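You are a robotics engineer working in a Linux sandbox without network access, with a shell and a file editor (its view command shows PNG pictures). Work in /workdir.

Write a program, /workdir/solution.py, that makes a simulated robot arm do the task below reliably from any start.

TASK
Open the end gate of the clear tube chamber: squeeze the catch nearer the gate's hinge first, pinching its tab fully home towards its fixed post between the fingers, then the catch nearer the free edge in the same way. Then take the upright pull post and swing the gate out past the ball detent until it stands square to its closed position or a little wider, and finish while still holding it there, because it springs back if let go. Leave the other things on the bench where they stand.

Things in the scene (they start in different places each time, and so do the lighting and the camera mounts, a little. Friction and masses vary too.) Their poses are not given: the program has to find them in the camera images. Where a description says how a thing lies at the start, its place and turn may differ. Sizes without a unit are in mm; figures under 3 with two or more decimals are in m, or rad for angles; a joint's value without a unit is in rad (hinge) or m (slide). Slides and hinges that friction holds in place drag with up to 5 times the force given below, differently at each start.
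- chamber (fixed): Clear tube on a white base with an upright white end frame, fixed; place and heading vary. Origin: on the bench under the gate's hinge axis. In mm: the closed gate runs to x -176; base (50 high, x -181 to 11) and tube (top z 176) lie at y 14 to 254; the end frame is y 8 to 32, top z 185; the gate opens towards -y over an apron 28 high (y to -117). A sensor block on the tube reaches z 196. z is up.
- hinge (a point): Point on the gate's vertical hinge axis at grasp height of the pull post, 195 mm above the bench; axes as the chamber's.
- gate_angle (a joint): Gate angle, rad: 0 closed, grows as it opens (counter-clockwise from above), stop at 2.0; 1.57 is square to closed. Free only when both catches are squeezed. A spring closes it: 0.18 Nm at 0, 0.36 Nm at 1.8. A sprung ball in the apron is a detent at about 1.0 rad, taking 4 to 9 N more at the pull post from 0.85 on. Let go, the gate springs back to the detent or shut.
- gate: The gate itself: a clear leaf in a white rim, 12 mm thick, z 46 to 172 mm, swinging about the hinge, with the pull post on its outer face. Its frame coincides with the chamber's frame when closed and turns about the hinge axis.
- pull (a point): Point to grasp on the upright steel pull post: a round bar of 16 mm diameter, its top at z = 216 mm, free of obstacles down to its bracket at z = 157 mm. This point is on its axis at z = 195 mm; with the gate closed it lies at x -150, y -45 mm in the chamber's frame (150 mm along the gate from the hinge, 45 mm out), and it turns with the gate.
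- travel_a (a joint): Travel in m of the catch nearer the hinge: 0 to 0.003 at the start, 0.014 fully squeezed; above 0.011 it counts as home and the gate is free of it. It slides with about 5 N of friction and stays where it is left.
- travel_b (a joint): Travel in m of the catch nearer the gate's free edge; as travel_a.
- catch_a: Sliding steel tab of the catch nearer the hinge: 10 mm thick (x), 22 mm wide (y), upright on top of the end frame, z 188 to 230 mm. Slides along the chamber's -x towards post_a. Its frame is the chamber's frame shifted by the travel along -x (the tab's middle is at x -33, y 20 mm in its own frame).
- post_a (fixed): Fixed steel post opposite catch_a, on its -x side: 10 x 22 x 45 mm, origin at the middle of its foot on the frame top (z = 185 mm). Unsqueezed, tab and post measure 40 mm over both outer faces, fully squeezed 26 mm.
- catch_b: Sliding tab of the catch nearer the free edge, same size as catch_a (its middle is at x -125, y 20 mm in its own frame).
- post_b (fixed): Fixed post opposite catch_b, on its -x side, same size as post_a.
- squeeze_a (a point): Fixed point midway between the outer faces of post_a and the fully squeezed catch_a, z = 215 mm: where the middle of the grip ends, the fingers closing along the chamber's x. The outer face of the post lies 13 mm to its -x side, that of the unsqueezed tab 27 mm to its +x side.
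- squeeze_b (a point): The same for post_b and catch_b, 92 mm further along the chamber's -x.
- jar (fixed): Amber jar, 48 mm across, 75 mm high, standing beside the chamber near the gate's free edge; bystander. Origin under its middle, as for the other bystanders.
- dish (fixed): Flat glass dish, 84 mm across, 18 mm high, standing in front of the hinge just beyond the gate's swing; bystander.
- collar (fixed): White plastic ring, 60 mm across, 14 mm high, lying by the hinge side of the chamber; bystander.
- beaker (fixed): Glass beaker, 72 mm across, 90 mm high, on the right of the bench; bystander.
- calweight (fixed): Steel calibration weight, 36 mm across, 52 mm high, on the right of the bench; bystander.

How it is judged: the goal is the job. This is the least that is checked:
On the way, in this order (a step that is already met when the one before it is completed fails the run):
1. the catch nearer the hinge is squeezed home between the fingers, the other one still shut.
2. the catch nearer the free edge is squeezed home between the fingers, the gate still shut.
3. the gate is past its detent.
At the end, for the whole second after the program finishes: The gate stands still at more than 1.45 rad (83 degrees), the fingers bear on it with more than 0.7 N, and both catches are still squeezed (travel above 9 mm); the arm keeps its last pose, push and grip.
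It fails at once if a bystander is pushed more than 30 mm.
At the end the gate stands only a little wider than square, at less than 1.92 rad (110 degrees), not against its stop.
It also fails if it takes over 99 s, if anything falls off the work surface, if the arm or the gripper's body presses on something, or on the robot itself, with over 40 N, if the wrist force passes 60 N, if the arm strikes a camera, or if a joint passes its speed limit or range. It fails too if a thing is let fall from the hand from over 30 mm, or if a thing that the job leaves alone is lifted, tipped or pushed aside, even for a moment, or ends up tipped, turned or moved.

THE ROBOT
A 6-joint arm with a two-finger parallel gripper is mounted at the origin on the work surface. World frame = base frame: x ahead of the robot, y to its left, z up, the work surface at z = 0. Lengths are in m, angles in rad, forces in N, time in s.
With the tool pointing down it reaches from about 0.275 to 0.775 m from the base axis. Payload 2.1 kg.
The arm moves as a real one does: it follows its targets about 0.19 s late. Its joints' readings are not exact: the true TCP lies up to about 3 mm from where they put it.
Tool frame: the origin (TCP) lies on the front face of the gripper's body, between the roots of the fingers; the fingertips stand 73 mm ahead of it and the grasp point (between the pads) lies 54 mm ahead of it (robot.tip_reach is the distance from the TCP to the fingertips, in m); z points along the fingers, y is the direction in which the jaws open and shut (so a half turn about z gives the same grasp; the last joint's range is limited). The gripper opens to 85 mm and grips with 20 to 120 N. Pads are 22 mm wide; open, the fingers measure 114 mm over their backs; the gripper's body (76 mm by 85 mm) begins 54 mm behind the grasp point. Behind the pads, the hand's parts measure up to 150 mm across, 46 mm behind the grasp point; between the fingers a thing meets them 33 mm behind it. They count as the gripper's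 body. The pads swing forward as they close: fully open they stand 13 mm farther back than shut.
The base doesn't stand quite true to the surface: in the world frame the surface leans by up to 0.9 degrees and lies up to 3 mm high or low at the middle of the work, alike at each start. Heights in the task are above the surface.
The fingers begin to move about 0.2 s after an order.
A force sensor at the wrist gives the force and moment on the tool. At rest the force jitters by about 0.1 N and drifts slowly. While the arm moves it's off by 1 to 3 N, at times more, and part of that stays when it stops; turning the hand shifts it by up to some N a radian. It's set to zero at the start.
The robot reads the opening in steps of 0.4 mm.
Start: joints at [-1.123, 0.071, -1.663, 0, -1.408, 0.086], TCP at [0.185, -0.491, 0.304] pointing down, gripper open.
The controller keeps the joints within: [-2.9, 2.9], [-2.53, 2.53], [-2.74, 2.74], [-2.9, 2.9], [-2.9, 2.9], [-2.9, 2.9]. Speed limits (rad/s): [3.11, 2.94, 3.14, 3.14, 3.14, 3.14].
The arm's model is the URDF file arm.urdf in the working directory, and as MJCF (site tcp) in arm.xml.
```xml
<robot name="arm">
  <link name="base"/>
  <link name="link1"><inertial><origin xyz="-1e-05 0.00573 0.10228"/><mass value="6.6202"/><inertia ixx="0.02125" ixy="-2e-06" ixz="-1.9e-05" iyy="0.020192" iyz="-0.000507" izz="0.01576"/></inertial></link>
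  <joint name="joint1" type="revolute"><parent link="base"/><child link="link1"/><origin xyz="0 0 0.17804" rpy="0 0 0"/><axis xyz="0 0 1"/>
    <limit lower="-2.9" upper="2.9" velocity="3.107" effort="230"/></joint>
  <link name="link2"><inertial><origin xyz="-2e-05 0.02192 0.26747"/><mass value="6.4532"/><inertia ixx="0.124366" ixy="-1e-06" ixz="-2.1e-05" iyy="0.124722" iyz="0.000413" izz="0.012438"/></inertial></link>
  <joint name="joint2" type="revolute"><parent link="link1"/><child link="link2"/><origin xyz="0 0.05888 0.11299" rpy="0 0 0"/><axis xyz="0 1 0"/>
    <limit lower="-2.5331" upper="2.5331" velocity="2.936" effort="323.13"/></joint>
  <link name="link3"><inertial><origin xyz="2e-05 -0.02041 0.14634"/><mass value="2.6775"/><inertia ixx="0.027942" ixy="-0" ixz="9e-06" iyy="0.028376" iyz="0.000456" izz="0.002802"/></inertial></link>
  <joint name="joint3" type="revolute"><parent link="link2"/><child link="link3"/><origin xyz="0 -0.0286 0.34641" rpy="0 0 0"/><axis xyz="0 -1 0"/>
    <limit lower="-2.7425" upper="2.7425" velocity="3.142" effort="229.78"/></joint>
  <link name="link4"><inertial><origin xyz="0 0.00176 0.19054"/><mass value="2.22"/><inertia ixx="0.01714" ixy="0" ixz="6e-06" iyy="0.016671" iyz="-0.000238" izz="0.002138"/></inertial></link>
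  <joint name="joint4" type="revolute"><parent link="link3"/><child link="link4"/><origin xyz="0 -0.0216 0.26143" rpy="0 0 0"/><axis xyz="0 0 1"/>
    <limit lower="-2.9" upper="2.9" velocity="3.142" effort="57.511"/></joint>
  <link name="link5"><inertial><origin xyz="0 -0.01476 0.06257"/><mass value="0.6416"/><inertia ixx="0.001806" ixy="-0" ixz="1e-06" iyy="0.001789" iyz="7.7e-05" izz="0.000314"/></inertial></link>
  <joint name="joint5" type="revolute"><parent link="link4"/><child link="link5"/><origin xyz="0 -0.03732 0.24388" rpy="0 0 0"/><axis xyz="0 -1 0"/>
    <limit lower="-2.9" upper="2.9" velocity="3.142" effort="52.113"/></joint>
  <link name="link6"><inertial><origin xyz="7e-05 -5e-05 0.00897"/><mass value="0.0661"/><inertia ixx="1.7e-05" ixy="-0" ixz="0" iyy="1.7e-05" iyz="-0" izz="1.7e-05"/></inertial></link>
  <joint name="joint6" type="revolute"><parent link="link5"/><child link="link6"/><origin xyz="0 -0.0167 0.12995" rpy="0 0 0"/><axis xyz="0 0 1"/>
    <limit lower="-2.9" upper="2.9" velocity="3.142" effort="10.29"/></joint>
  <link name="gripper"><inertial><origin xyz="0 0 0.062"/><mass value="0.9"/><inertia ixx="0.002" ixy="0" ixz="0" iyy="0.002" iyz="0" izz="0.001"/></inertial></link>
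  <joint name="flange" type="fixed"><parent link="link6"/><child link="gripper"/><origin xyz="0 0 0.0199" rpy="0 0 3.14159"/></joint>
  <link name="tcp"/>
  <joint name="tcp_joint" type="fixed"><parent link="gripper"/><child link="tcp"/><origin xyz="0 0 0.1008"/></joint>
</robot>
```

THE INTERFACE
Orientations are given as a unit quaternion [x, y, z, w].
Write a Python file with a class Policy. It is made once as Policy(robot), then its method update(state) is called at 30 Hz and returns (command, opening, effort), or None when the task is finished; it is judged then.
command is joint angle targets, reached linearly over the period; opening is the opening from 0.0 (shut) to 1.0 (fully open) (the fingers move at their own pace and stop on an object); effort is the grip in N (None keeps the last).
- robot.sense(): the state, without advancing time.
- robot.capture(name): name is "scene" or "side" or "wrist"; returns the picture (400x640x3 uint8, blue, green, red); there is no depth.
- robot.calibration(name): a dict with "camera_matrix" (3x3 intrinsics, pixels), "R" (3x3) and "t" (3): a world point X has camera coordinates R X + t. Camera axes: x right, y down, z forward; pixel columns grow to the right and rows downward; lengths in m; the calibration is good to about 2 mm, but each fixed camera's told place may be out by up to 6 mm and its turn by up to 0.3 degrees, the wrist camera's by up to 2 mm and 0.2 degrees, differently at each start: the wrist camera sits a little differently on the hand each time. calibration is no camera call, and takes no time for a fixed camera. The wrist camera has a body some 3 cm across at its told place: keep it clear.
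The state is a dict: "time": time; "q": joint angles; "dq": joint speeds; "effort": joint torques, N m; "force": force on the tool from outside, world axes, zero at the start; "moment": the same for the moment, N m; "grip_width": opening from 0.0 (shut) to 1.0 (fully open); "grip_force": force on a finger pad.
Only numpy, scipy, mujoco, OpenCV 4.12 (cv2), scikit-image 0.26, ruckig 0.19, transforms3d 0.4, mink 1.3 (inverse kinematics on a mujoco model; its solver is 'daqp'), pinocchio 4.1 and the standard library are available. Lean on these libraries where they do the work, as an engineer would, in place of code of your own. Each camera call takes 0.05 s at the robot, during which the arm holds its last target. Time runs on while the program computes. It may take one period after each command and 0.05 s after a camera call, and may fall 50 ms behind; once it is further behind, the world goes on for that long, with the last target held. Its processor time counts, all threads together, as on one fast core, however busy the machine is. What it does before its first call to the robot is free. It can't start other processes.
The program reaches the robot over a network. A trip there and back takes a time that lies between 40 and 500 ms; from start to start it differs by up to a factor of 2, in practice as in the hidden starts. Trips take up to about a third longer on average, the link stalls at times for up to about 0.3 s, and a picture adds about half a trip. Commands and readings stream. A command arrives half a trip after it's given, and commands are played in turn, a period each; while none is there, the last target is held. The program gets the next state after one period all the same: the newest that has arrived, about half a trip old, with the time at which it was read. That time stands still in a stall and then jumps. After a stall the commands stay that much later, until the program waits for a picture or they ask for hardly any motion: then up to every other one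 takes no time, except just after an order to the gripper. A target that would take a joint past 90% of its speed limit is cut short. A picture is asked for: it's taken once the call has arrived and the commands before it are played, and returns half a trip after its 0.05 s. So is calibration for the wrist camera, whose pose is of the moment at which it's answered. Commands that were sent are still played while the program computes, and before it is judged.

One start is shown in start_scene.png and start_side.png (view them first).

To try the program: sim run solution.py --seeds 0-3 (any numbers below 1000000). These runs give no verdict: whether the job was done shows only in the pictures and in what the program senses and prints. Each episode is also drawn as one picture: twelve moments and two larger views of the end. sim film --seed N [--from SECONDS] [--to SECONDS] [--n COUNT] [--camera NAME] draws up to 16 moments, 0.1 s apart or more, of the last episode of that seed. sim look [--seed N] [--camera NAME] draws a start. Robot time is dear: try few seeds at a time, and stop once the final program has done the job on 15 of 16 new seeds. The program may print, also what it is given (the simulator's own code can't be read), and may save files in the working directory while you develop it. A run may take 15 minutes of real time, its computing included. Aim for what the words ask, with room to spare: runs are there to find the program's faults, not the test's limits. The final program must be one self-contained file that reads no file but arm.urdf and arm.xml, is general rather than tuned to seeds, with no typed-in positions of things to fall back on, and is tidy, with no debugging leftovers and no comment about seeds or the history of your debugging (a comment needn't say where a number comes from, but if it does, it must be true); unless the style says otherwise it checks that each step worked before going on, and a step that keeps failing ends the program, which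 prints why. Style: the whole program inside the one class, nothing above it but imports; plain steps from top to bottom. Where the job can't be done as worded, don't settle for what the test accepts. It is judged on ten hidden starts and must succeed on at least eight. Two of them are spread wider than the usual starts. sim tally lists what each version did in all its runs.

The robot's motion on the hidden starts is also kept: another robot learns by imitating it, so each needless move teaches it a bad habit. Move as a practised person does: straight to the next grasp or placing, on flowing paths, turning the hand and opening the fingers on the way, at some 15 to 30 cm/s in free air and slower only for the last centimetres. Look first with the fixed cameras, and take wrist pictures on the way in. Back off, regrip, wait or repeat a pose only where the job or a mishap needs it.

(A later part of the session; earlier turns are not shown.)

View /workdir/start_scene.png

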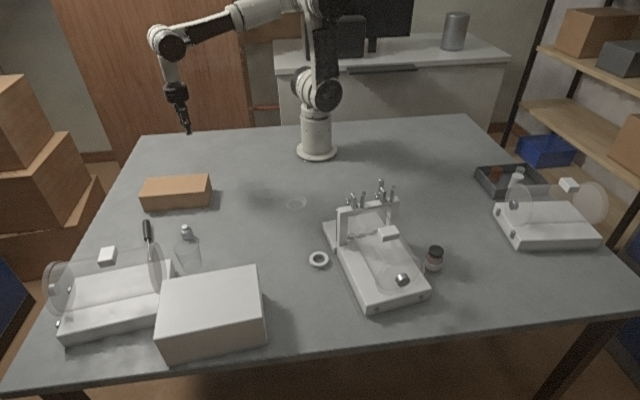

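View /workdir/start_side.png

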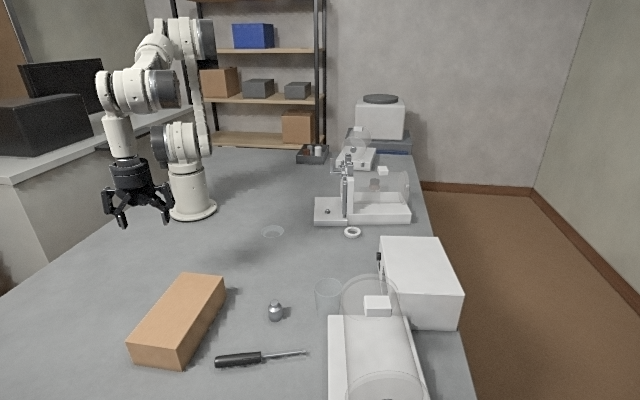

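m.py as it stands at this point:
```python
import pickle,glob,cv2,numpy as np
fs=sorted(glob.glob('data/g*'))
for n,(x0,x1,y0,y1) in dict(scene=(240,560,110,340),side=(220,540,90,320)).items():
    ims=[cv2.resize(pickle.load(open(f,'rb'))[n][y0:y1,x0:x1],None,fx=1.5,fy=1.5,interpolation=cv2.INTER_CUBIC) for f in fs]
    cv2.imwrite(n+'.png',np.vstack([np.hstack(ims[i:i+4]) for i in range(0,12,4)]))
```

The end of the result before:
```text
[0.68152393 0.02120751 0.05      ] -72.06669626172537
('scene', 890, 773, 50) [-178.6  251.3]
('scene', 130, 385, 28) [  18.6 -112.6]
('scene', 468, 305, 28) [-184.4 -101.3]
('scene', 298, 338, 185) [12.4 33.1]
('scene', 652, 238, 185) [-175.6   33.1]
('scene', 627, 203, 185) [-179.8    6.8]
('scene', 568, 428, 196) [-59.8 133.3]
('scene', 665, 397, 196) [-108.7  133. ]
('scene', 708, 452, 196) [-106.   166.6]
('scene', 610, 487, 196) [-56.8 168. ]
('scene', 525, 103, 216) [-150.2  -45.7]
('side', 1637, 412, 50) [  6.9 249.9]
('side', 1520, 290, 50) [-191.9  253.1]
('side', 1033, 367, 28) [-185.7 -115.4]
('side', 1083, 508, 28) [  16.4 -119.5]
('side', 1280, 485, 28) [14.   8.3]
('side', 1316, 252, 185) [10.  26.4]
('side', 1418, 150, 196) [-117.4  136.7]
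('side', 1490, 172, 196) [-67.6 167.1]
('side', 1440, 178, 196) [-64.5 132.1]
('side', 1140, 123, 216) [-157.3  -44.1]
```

```bash
cd /workdir; cat > co.py <<'E'
import pickle,glob,cv2,numpy as np,time
cv2.setNumThreads(1)
TOPS=[(-181,11,32,254,50),(-185,15,-117,0,28),(-181,11,8,32,185),(-110,-60,133,167,196)]
def rot(a): c,s=np.cos(a),np.sin(a); return np.array([[c,-s,0],[s,c,0],[0,0,1]])
def search(views,centre,half,cell,yaws,slack):
    n=int(2*half/cell)+1; c=cell*1000
    px0,px1,py0,py1=int(190/c)+2,int(20/c)+2,int(120/c)+2,int(260/c)+2
    W,H=n+px0+px1,n+py0+py1
    res=[]
    for yaw in yaws:
        R=rot(yaw); tot=0
        for g,P in views:
            sc=np.zeros((n,n),np.float32)
            for x0,x1,y0,y1,z in TOPS:
                i0,i1,j0,j1=[int(round(v/c)) for v in (x0,x1,y0,y1)]
                o=centre+R@[-half+i0*cell-cell,-half+j0*cell-cell,z/1000]
                M=P@np.vstack([np.c_[R[:,0]*cell,R[:,1]*cell,o],[0,0,1]])
                w,h=i1-i0,j1-j0
                im=cv2.warpPerspective(g,M,(n+w+2,n+h+2),flags=cv2.INTER_LINEAR|cv2.WARP_INVERSE_MAP,borderMode=cv2.BORDER_REPLICATE)
                gx=im[1:-1,2:]-im[1:-1,:-2];gy=im[2:,1:-1]-im[:-2,1:-1]
                m=np.abs(gx)+np.abs(gy)+0.06
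                ex=cv2.boxFilter(gx/m,-1,(1,h+1),anchor=(0,0))*np.sqrt(h*c);ey=cv2.boxFilter(gy/m,-1,(w+1,1),anchor=(0,0))*np.sqrt(w*c)
                sc+=ex[:n,:n]-ex[:n,w:w+n]+ey[:n,:n]-ey[h:h+n,:n]
            tot=tot+(cv2.GaussianBlur(cv2.dilate(sc,np.ones((slack,slack))),(3,3),0))
        _,v,_,(i,j)=cv2.minMaxLoc(tot)
        res.append((v,yaw,centre+R@[i*cell-half,j*cell-half,0]))
    return sorted(res,key=lambda r:-r[0])
def views(d):
    return [(np.log(cv2.GaussianBlur(cv2.cvtColor(d[n],cv2.COLOR_BGR2GRAY).astype(np.float32),(0,0),.8)+8),np.array(d[n+'_c']['camera_matrix'])@np.c_[d[n+'_c']['R'],d[n+'_c']['t']]) for n in('scene','side')]
if __name__=='__main__':
  out=[]
  for f in sorted(glob.glob('data/g*')):
    d=pickle.load(open(f,'rb'));t=time.process_time();V=views(d)
    r=search(V,np.array([.5,0,0]),.45,.007,np.radians(np.arange(-180,1,5)),3)
    alt=[k for k in r if np.linalg.norm(k[2]-r[0][2])>.06 or abs(k[1]-r[0][1])>.4][0]
    t1=time.process_time()-t
    r2=search(V,r[0][2],.03,.003,r[0][1]+np.radians(np.arange(-6,6.1,1)),3)[0]
    print(f,round(t1,2),round(time.process_time()-t,2),'%.0f alt %.0f'%(r[0][0],alt[0]),np.degrees(r[0][1]).round(),r[0][2].round(3),'%.0f'%r2[0],np.degrees(r2[1]).round(),r2[2].round(3))
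    im=cv2.resize(d['scene'],None,fx=1.5,fy=1.5)
    for x0,x1,y0,y1,z in TOPS:
        X=np.array([[x0,y0,z],[x1,y0,z],[x1,y1,z],[x0,y1,z]])/1000@rot(r2[1]).T+r2[2];u=np.c_[X,np.ones(4)]@V[0][1].T
        cv2.polylines(im,[np.int32(((u[:,:2]/u[:,2:]+.5)*1.5-.5)*16)],True,(0,0,255),1,cv2.LINE_AA,4)
    out.append(im[165:510,360:840])
  cv2.imwrite('z.png',np.vstack([np.hstack(out[i:i+4]) for i in range(0,12,4)]))
E
python co.py
```

View /workdir/z.png

```text
data/g00_1208.pkl 0.2 0.22 142 alt 80 -95.0 [0.596 0.001 0.   ] 135 -94.0 [0.597 0.004 0.   ]
data/g01_1209.pkl 0.24 0.27 141 alt 76 -55.0 [0.583 0.171 0.   ] 134 -56.0 [0.583 0.171 0.   ]
data/g02_1476.pkl 0.24 0.26 147 alt 80 -80.0 [0.641 0.077 0.   ] 143 -78.0 [0.644 0.077 0.   ]
data/g03_1480.pkl 0.24 0.27 134 alt 75 -50.0 [0.542 0.056 0.   ] 109 -49.0 [0.544 0.058 0.   ]
data/g04_1477.pkl 0.25 0.27 152 alt 84 -80.0 [ 0.668 -0.039  0.   ] 152 -82.0 [ 0.668 -0.039  0.   ]
data/g05_1479.pkl 0.25 0.27 144 alt 75 -70.0 [0.685 0.017 0.   ] 142 -72.0 [0.681 0.022 0.   ]
data/g06_1798.pkl 0.24 0.26 138 alt 78 -60.0 [ 0.619 -0.042  0.   ] 132 -60.0 [ 0.622 -0.041  0.   ]
data/g07_1815.pkl 0.23 0.25 138 alt 76 -65.0 [0.577 0.046 0.   ] 120 -65.0 [0.576 0.048 0.   ]
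data/g08_1821.pkl 0.24 0.26 136 alt 75 -75.0 [0.676 0.064 0.   ] 132 -73.0 [0.681 0.059 0.   ]
data/g09_1818.pkl 0.24 0.26 128 alt 78 -60.0 [0.622 0.162 0.   ] 104 -62.0 [0.617 0.166 0.   ]
data/g10_2030.pkl 0.23 0.26 136 alt 85 -90.0 [ 0.631 -0.11   0.   ] 134 -92.0 [ 0.625 -0.107  0.   ]
data/g11_2151.pkl 0.24 0.26 131 alt 88 -70.0 [0.57  0.028 0.   ] 132 -68.0 [0.576 0.027 0.   ]
```

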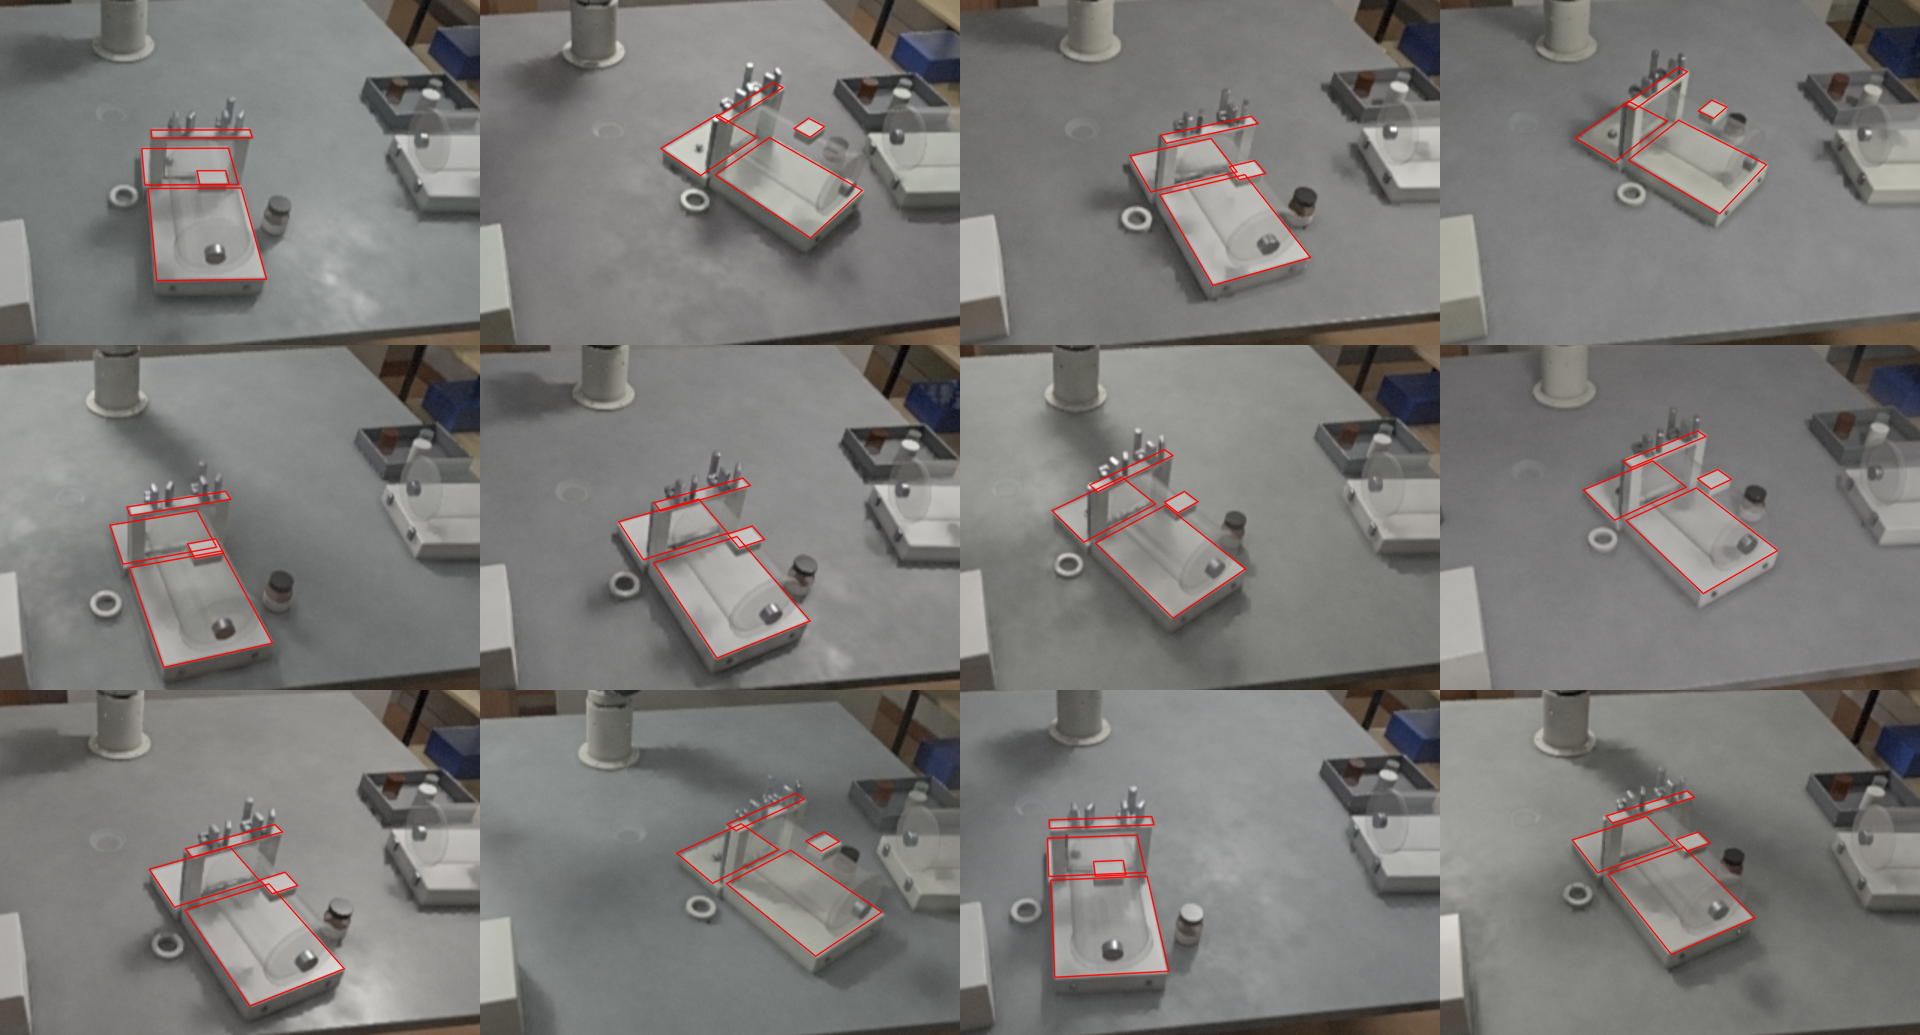

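```bash
cd /workdir; cat > hover.py <<'E'
import numpy as np, pickle, os, cv2, mujoco, mink
from scipy.spatial.transform import Rotation as Ro
E
sed -n '/^TOPS/,/^if __name/p' co.py | head -n -1 >> hover.py; cat >> hover.py <<'E'
class Policy:
    def __init__(s, robot):
        s.r=robot; s.m=mujoco.MjModel.from_xml_path('arm.xml'); s.c=mink.Configuration(s.m); s.task=mink.FrameTask('tcp','site',1,.3); s.g=s.steps()
    def update(s,st):
        s.st=st; return next(s.g,None)
    def fk(s,q):
        s.c.update(q); return s.c.get_transform_frame_to_world('tcp','site').as_matrix()
    def go(s,p,R,T,op):
        A=s.fk(s.q); rv=Ro.from_matrix(R@A[:3,:3].T).as_rotvec()
        for t in np.linspace(0,1,int(T*30)+1)[1:]:
            u=t**3*(10-15*t+6*t*t); B=np.eye(4);B[:3,:3]=Ro.from_rotvec(rv*u).as_matrix()@A[:3,:3];B[:3,3]=A[:3,3]+u*(p-A[:3,3])
            s.task.set_target(mink.SE3.from_matrix(B))
            for _ in range(3): s.c.integrate_inplace(mink.solve_ik(s.c,[s.task],1,'daqp',1e-8),1)
            s.q=s.c.q.copy(); s.log.append((s.st,s.q)); yield s.q,op,40
    def steps(s):
        r=s.r; d={}; s.log=[]; s.q=s.st['q']
        for n in ['scene','side','wrist']: d[n]=r.capture(n); d[n+'_c']=r.calibration(n)
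        d['q0']=s.q; V=views(d)
        k=search(V,np.array([.5,0,0]),.45,.007,np.radians(np.arange(-180,1,5)),3)[0]
        k=search(V,k[2],.03,.003,k[1]+np.radians(np.arange(-6,6.1,1)),3)[0]
        d['k']=k; C=rot(k[1]); print(s.fk(s.q).round(3))
        ex=C@[0,1,0]*np.sign(s.fk(s.q)[1,0]*-1); R=np.c_[ex,np.cross([0,0,-1],ex),[0,0,-1]]
        d['w']=[]
        for y,z,T in((.02,.33,3),(.02,.29,.7)):
            yield from s.go(k[2]+C@[-.055,y,z+.054],R,T,.85)
            for _ in range(9): s.log.append((s.st,s.q)); yield s.q,.85,40
            im=r.capture('wrist'); st=r.sense(); d['w'].append((im,st,r.calibration('wrist'),s.q))
        d['log']=s.log
        pickle.dump(d,open('data/h_%d.pkl'%os.getpid(),'wb')); print(os.getpid())
E
sim run hover.py --seeds 0,9,3 2>&1 | tail -40
cat > m.py <<'E'
import pickle,glob,cv2,numpy as np
D=[pickle.load(open(f,'rb')) for f in sorted(glob.glob('data/h_*'))]
cv2.imwrite('z.png',np.hstack([np.vstack([w[0] for w in d['w']]) for d in D]))
E
python m.py
```

View /workdir/z.png

```text
seed 0: ran (7.06 s, 0.13 s of it while the program computed)
  peaks (forces smoothed over 0.04 s; joint_speed as a share of its limit): {'wrist_N': 0.42, 'joint_speed': 0.3}
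  printed:
    [[ 0.353 -0.936 -0.     0.185]
     [-0.936 -0.353  0.001 -0.491]
     [-0.001 -0.    -1.     0.303]
     [ 0.     0.     0.     1.   ]]
    2417
seed 9: ran (6.67 s, 0.13 s of it while the program computed)
  peaks (forces smoothed over 0.04 s; joint_speed as a share of its limit): {'wrist_N': 0.48, 'joint_speed': 0.33}
  printed:
    [[ 0.353 -0.936 -0.     0.185]
     [-0.936 -0.353  0.001 -0.491]
     [-0.001 -0.    -1.     0.303]
     [ 0.     0.     0.     1.   ]]
    2416
seed 3: ran (7.06 s, 0.13 s of it while the program computed)
  peaks (forces smoothed over 0.04 s; joint_speed as a share of its limit): {'wrist_N': 0.42, 'joint_speed': 0.34}
  printed:
    [[ 0.353 -0.936 -0.     0.185]
     [-0.936 -0.353  0.001 -0.491]
     [-0.001 -0.    -1.     0.303]
     [ 0.     0.     0.     1.   ]]
    2418
seed 0 drawn, picture: /workdir/pics/film_15_0.png
seed 3 drawn, picture: /workdir/pics/film_15_3.png
seed 9 drawn, picture: /workdir/pics/film_15_9.png
3 run
```

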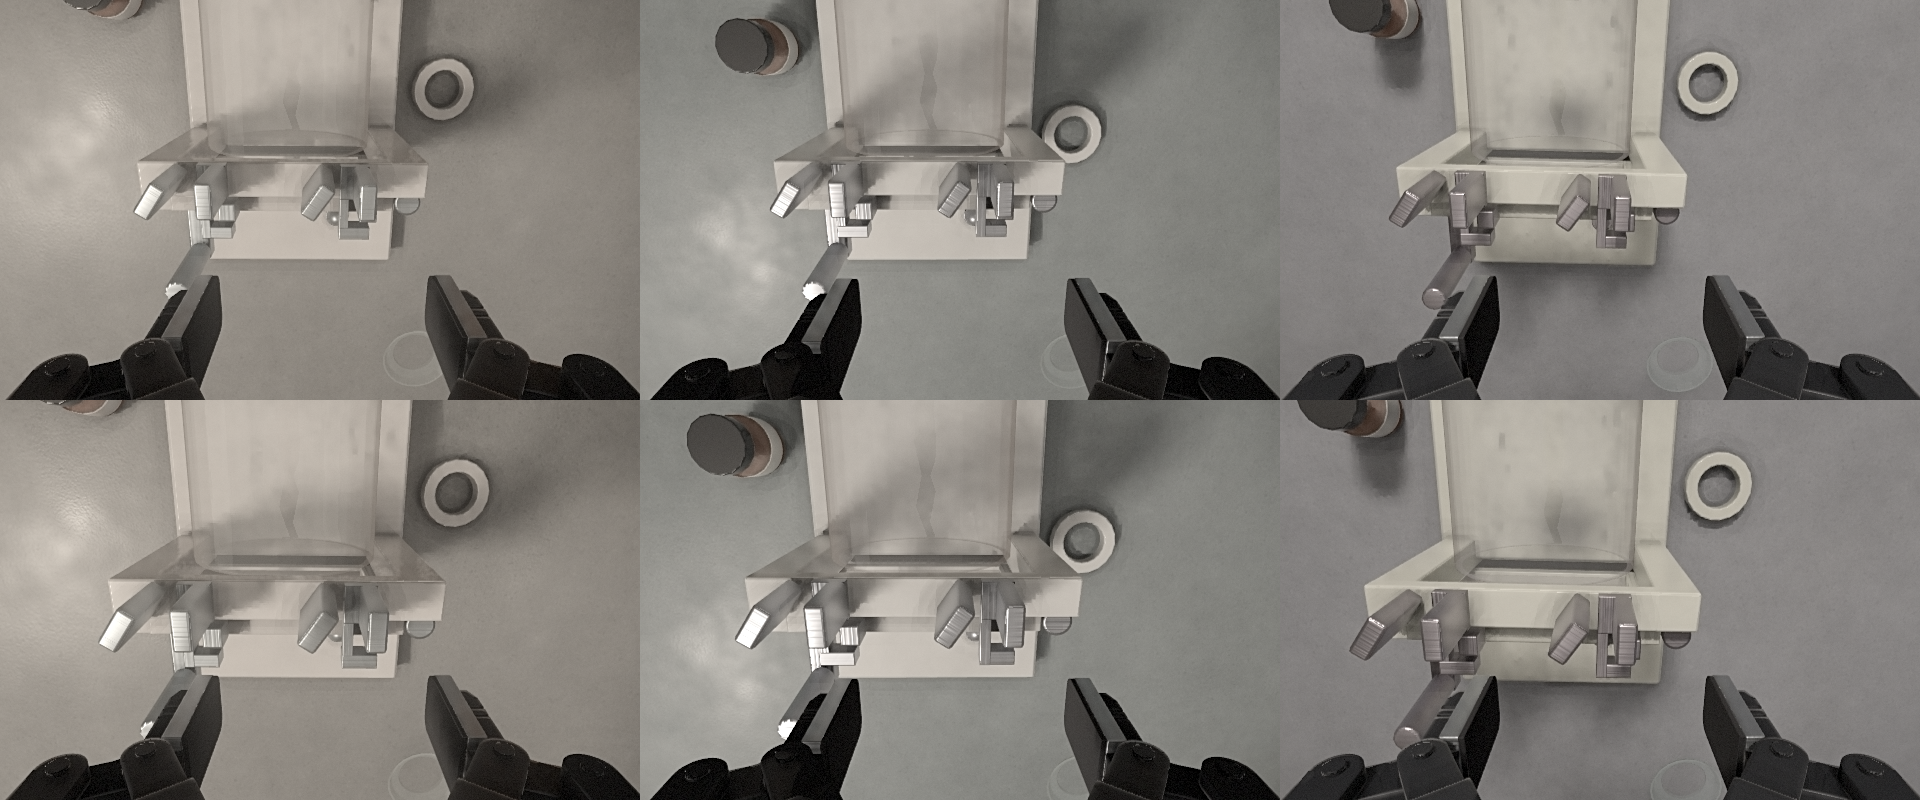

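```bash
cd /workdir; cat > m.py <<'E'
import pickle,glob,cv2,numpy as np
from co import rot
D=[pickle.load(open(f,'rb')) for f in sorted(glob.glob('data/h_*'))]
def box(x0,x1,y0,y1,z0,z1):
    P=np.array([[x,y,z] for x in(x0,x1) for y in (y0,y1) for z in (z0,z1)])/1000
    return [(P[i],P[j]) for i in range(8) for j in range(i) if bin(i^j).count('1')==1]
o=[]
for d in D[1:]:
    im,st,c,q=d['w'][1]; k=d['k']; print(np.degrees(k[1]))
    z=cv2.resize(im[140:360,70:450],None,fx=5,fy=5,interpolation=cv2.INTER_CUBIC)
    if d is D[1]:
      P=c['camera_matrix']@np.c_[c['R'],c['t']]
      for b in [(-68,-58,9,31,185,230),(-160,-150,9,31,185,230),(-38,-28,9,31,188,230),(-130,-120,9,31,188,230),(-181,11,8,32,184,185)]:
        for e in box(*b):
            u=np.c_[np.array(e)@rot(k[1]).T+k[2],[1,1]]@P.T;u=(u[:,:2]/u[:,2:]-[70,140]+.5)*5
            cv2.line(z,tuple(np.int32(u[0]).tolist()),tuple(np.int32(u[1]).tolist()),(0,0,255),1)
    o.append(z[100:900])
cv2.imwrite('z.png',np.vstack(o))
E
python m.py
```

View /workdir/z.png

```text
-94.0
-49.0
```

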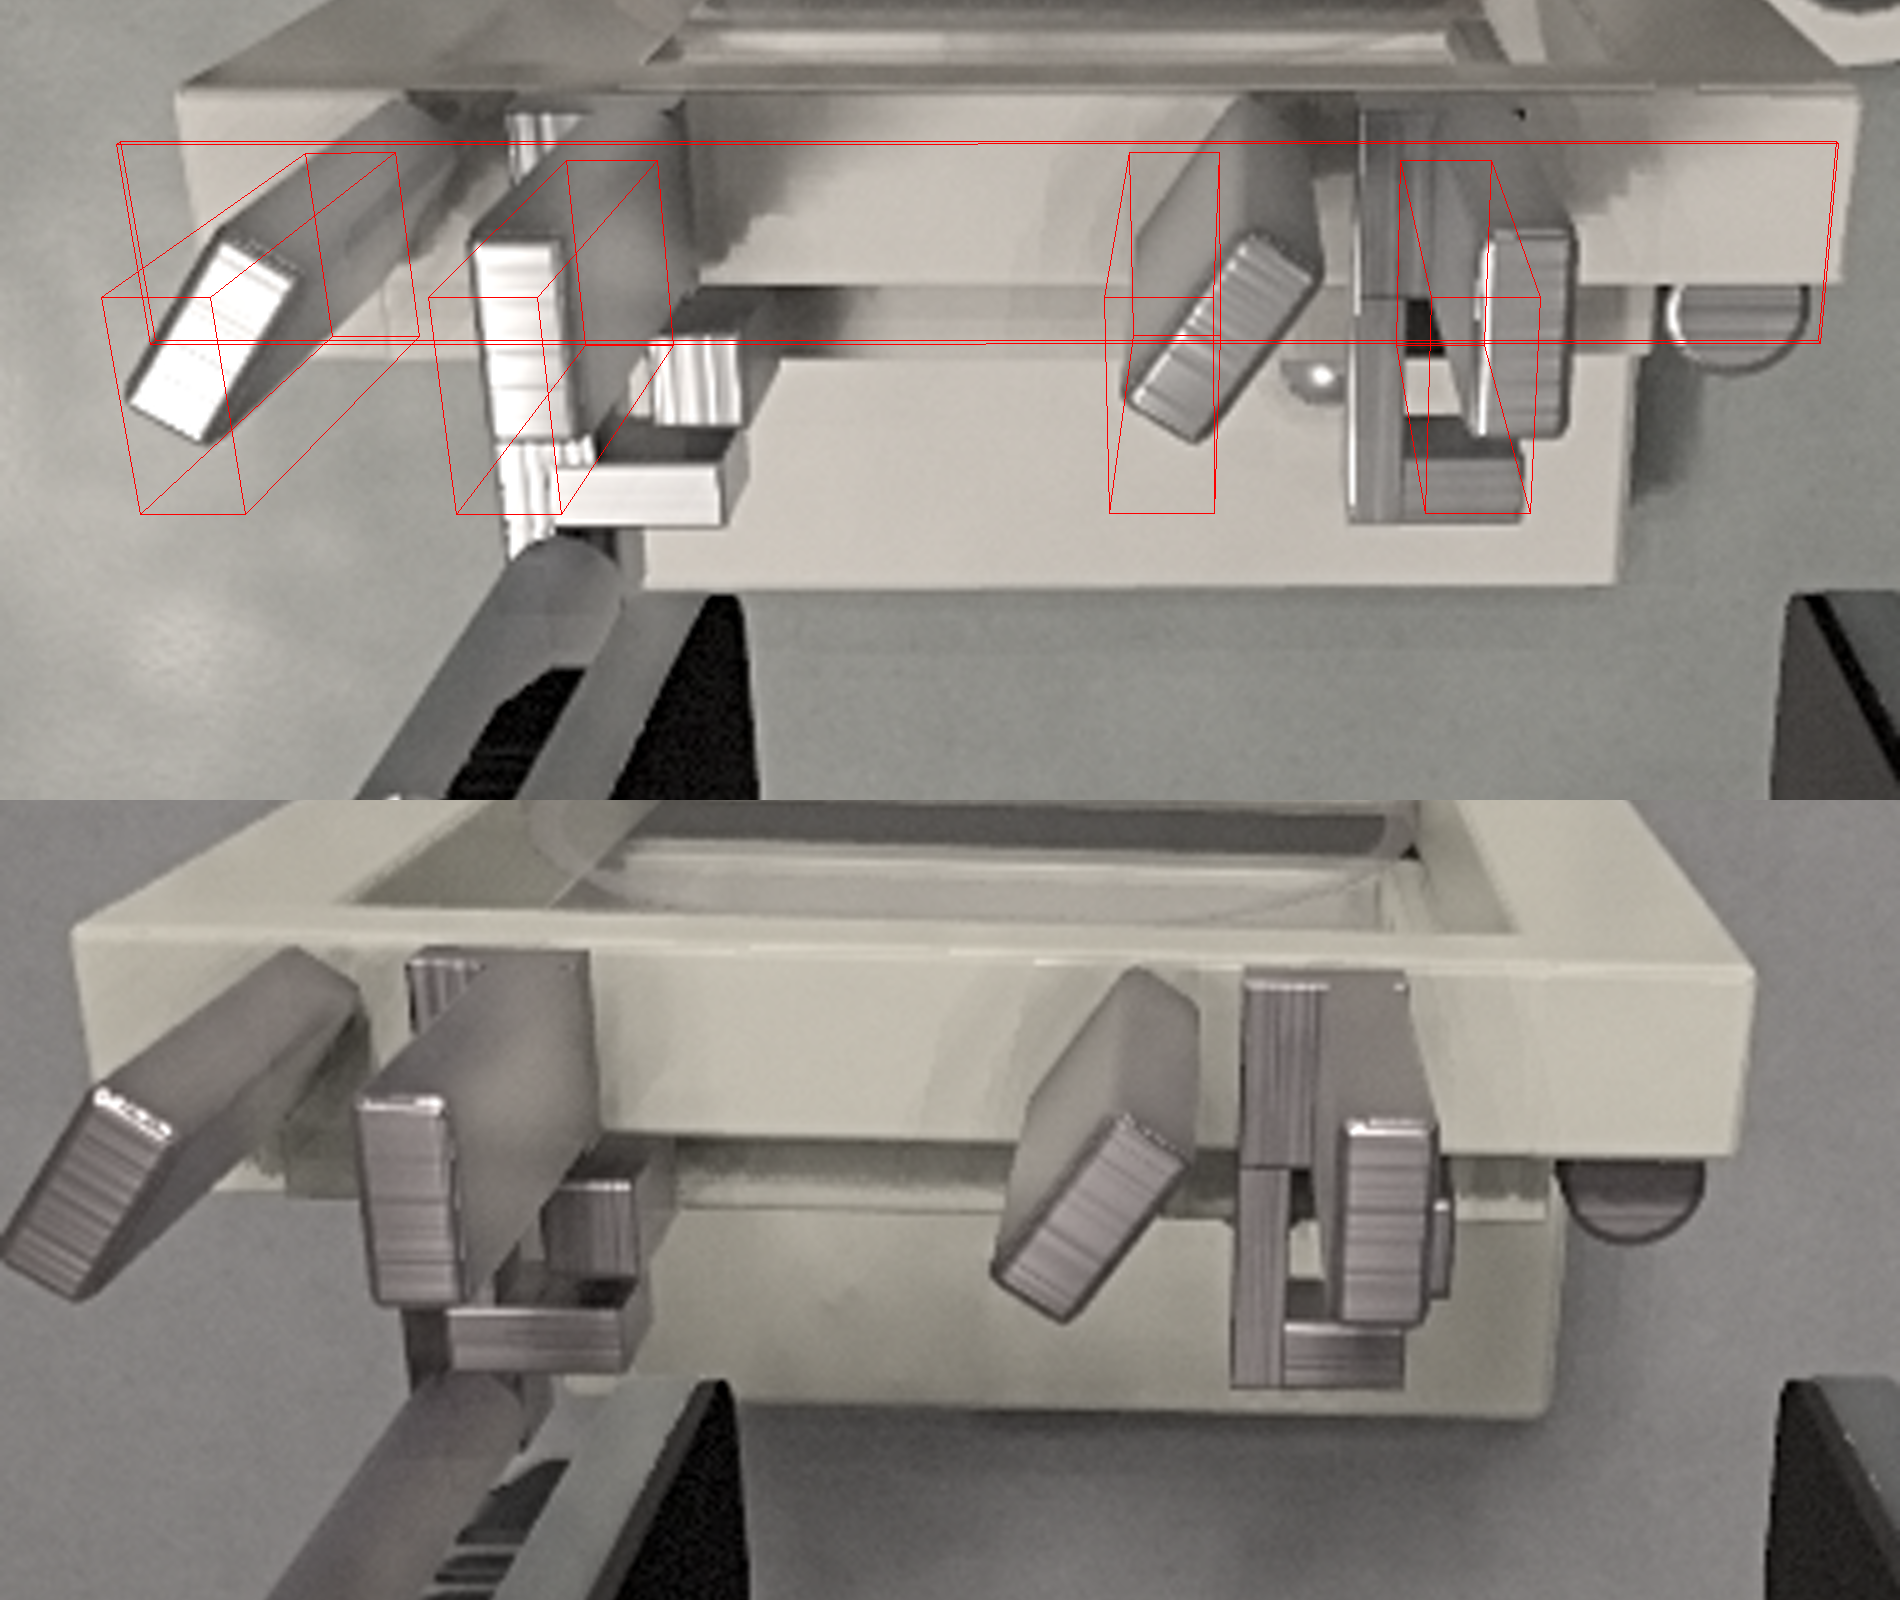

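```bash
cd /workdir; cat > wf.py <<'E'
import pickle,glob,cv2,numpy as np,time
from scipy.optimize import least_squares
from scipy.ndimage import map_coordinates
from scipy.spatial.transform import Rotation as Ro
import co
from co import rot
D=[pickle.load(open(f,'rb')) for f in sorted(glob.glob('data/h_*'))]
def model(p,dm):
    ta,tb,pa,pb=p[6:10]; fx0,fx1,ax0,ax1=dm
    S=[]
    def add(a,b,n=1):
        k=np.linspace(a,b,n+1); S.extend(zip(k[:-1],k[1:]))
    def top(x,ang):
        c=np.array([[-5,-11,0],[5,-11,0],[5,11,0],[-5,11,0]])@rot(ang).T+[x,20,230]
        for i in range(4): add(c[i],c[(i+1)%4],1+i%2)
    top(-33-ta,0);top(-125-tb,0);top(-63,pa);top(-155,pb)
    for x in(fx0,fx1): add([x,18,185],[x,32,185],2); add([x,32,185],[x,32,110],3)
    add([-112,8,185],[-76,8,185],3);add([-20,8,185],[fx1,8,185],2)
    add([-112,32,185],[-76,32,185],3);add([-20,32,185],[fx1,32,185],2);add([fx0,32,185],[-165,32,185],1)
    for x in(-181,11): add([x,60,50],[x,150,50],4)
    add([-130,-117,28],[ax1,-117,28],5); add([ax1,-117,28],[ax1,-80,28],2)
    return np.array(S)/1000
def pose(p,k): return Ro.from_rotvec([p[4],p[5],0]).as_matrix()@rot(k[1]+p[3]),k[2]+p[:3]/1000
def proj(X,p,k,P):
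    R,t=pose(p,k); o=np.array([-.085,.02,.2]); u=((X-o)@R.T+rot(k[1])@o+t)@P[:,:3].T+P[:,3]; return u[...,:2]/u[...,2:]
def meas(g,u,r):
    d=u[:,1]-u[:,0];n=d[:,::-1]*[1,-1]/np.linalg.norm(d,axis=1)[:,None]
    s=np.arange(-r-.5,r+.6,.5)
    pts=u[:,0,None,None]+d[:,None,None]*np.linspace(.15,.85,8)[None,:,None,None]+n[:,None,None]*s[None,None,:,None]
    v=np.stack([map_coordinates(g[...,c],[pts[...,1],pts[...,0]],order=1,mode='nearest').mean(1) for c in range(3)],-1)
    e=np.linalg.norm(v[:,2:]-v[:,:-2],axis=-1); s=s[1:-1]
    i=(e*np.exp(-.5*(s/r)**2)).argmax(1); w=e[np.arange(len(e)),i]
    return u.mean(1)+n*s[i,None],n,w/(w+.05)
co.TOPS[:]=[(-181,11,32,254,50),(-185,15,-117,0,28),(-177,7,8,32,185)]
dm=np.array([-177,7,-185,15.]);V=[]
for d in D:
  for im,st,c,q in d['w']:
    P=c['camera_matrix']@np.c_[c['R'],c['t']]
    g=np.log(cv2.GaussianBlur(im.astype(np.float32),(0,0),.7)+8)
    k=co.search([(cv2.GaussianBlur(g.mean(2),(0,0),1.5),P)],d['k'][2],.02,.002,d['k'][1]+np.radians(np.arange(-5,5.1,1)),1)[0]
    print(k[0],np.degrees(k[1]-d['k'][1]),(k[2]-d['k'][2])*1e3)
    V.append(dict(im=im,g=g,P=P,k=k,p=np.array([0,0,0,0,0,0,1.5,1.5,-.55,-.55])))
sig=np.array([10,10,4,.1,.01,.01,2,2,.3,.3]);p0=V[0]['p'].copy()
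def res(v,p,dm):
    m,n,w=v['m'];return np.r_[w*((proj(model(p,dm),p,v['k'],v['P']).mean(1)-m)*n).sum(1),(p-p0)/sig*.5]
for r in(7,5,3,2,2):
    for v in V:
        v['m']=meas(v['g'],proj(model(v['p'],dm),v['p'],v['k'],v['P']),r)
        v['p']=least_squares(lambda p:res(v,p,dm),v['p'],loss='cauchy',f_scale=r/4,x_scale=sig).x
    x=least_squares(lambda x:np.concatenate([res(v,x[4+10*i:14+10*i],x[:4]) for i,v in enumerate(V)]),np.concatenate([dm]+[v['p'] for v in V]),loss='cauchy',f_scale=r/4,max_nfev=8,x_scale='jac').x
    dm=x[:4];print(dm)
    for i,v in enumerate(V):v['p']=x[4+10*i:14+10*i]
o=[]
np.set_printoptions(suppress=True,linewidth=200,precision=2)
for v in V:
    p=v['p'];print(v['k'][2]*1e3+p[:3],np.degrees([v['k'][1]+p[3],p[4],p[5]]),p[6:8],np.degrees(p[8:]),np.median(abs(res(v,p,dm))))
    z=cv2.resize(v['im'][40:300,80:480],None,fx=2.4,fy=2.4,interpolation=cv2.INTER_CUBIC)
    for u in (proj(model(p,dm),p,v['k'],v['P'])-[80,40]+.5)*2.4-.5: cv2.polylines(z,[np.int32(u*16)],False,(0,0,255),1,cv2.LINE_AA,4)
    o.append(z)
cv2.imwrite('z.png',np.vstack([np.hstack(o[i:i+2]) for i in(0,2,4)]))
E
python wf.py
```

View /workdir/z.png

```text
43.33942413330078 0.0 [ 8.81992487 -1.48624539  0.        ]
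40.16850280761719 1.0000000000000013 [ 9.4625541  -3.23420314  0.        ]
42.415828704833984 1.0000000000000013 [ 9.88162344 -2.52061863  0.        ]
42.47244644165039 1.0000000000000013 [ 7.88436437 -2.41594672  0.        ]
52.577476501464844 0.0 [-2.22963391  8.66191276  0.        ]
49.50515365600586 -1.0000000000000013 [-6.4278761   7.66044443  0.        ]
[-1.77988446e+02  8.86430016e+00 -1.96308397e+04  1.81326935e+01]
[-1.78222612e+02  9.23439733e+00  5.50129724e+05  1.87415013e+01]
[-1.78447704e+02  9.23657746e+00 -4.84114584e+07  1.90265724e+01]
[-1.78462158e+02  9.20604287e+00  1.93645834e+09  1.89280098e+01]
[-1.78497992e+02  9.21271513e+00  7.74583335e+10  1.90574649e+01]
[687.61  54.18  -2.45] [-73.55   0.68  -0.27] [0.92 2.05] [-29.24 -34.46] 0.19883255341372474
[688.87  53.85  -1.68] [-73.67   0.84  -0.27] [1.8  0.57] [-34.97 -36.92] 0.19760611273420525
[603.86  -1.75  -2.37] [-94.16   0.86  -0.16] [2.81 3.32] [-34.59 -58.16] 0.26048914967201797
[603.72  -2.27  -2.52] [-94.22   0.91  -0.14] [1.54 4.18] [-34.48 -35.64] 0.14703118979567237
[538.87  63.62  -0.94] [-50.53   0.69  -0.27] [0.3  1.97] [-28.44 -34.39] 0.12687757123973764
[537.37  62.68  -0.64] [-50.55   0.68  -0.32] [2.8  1.84] [-28.59 -33.65] 0.19252759190100416
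```

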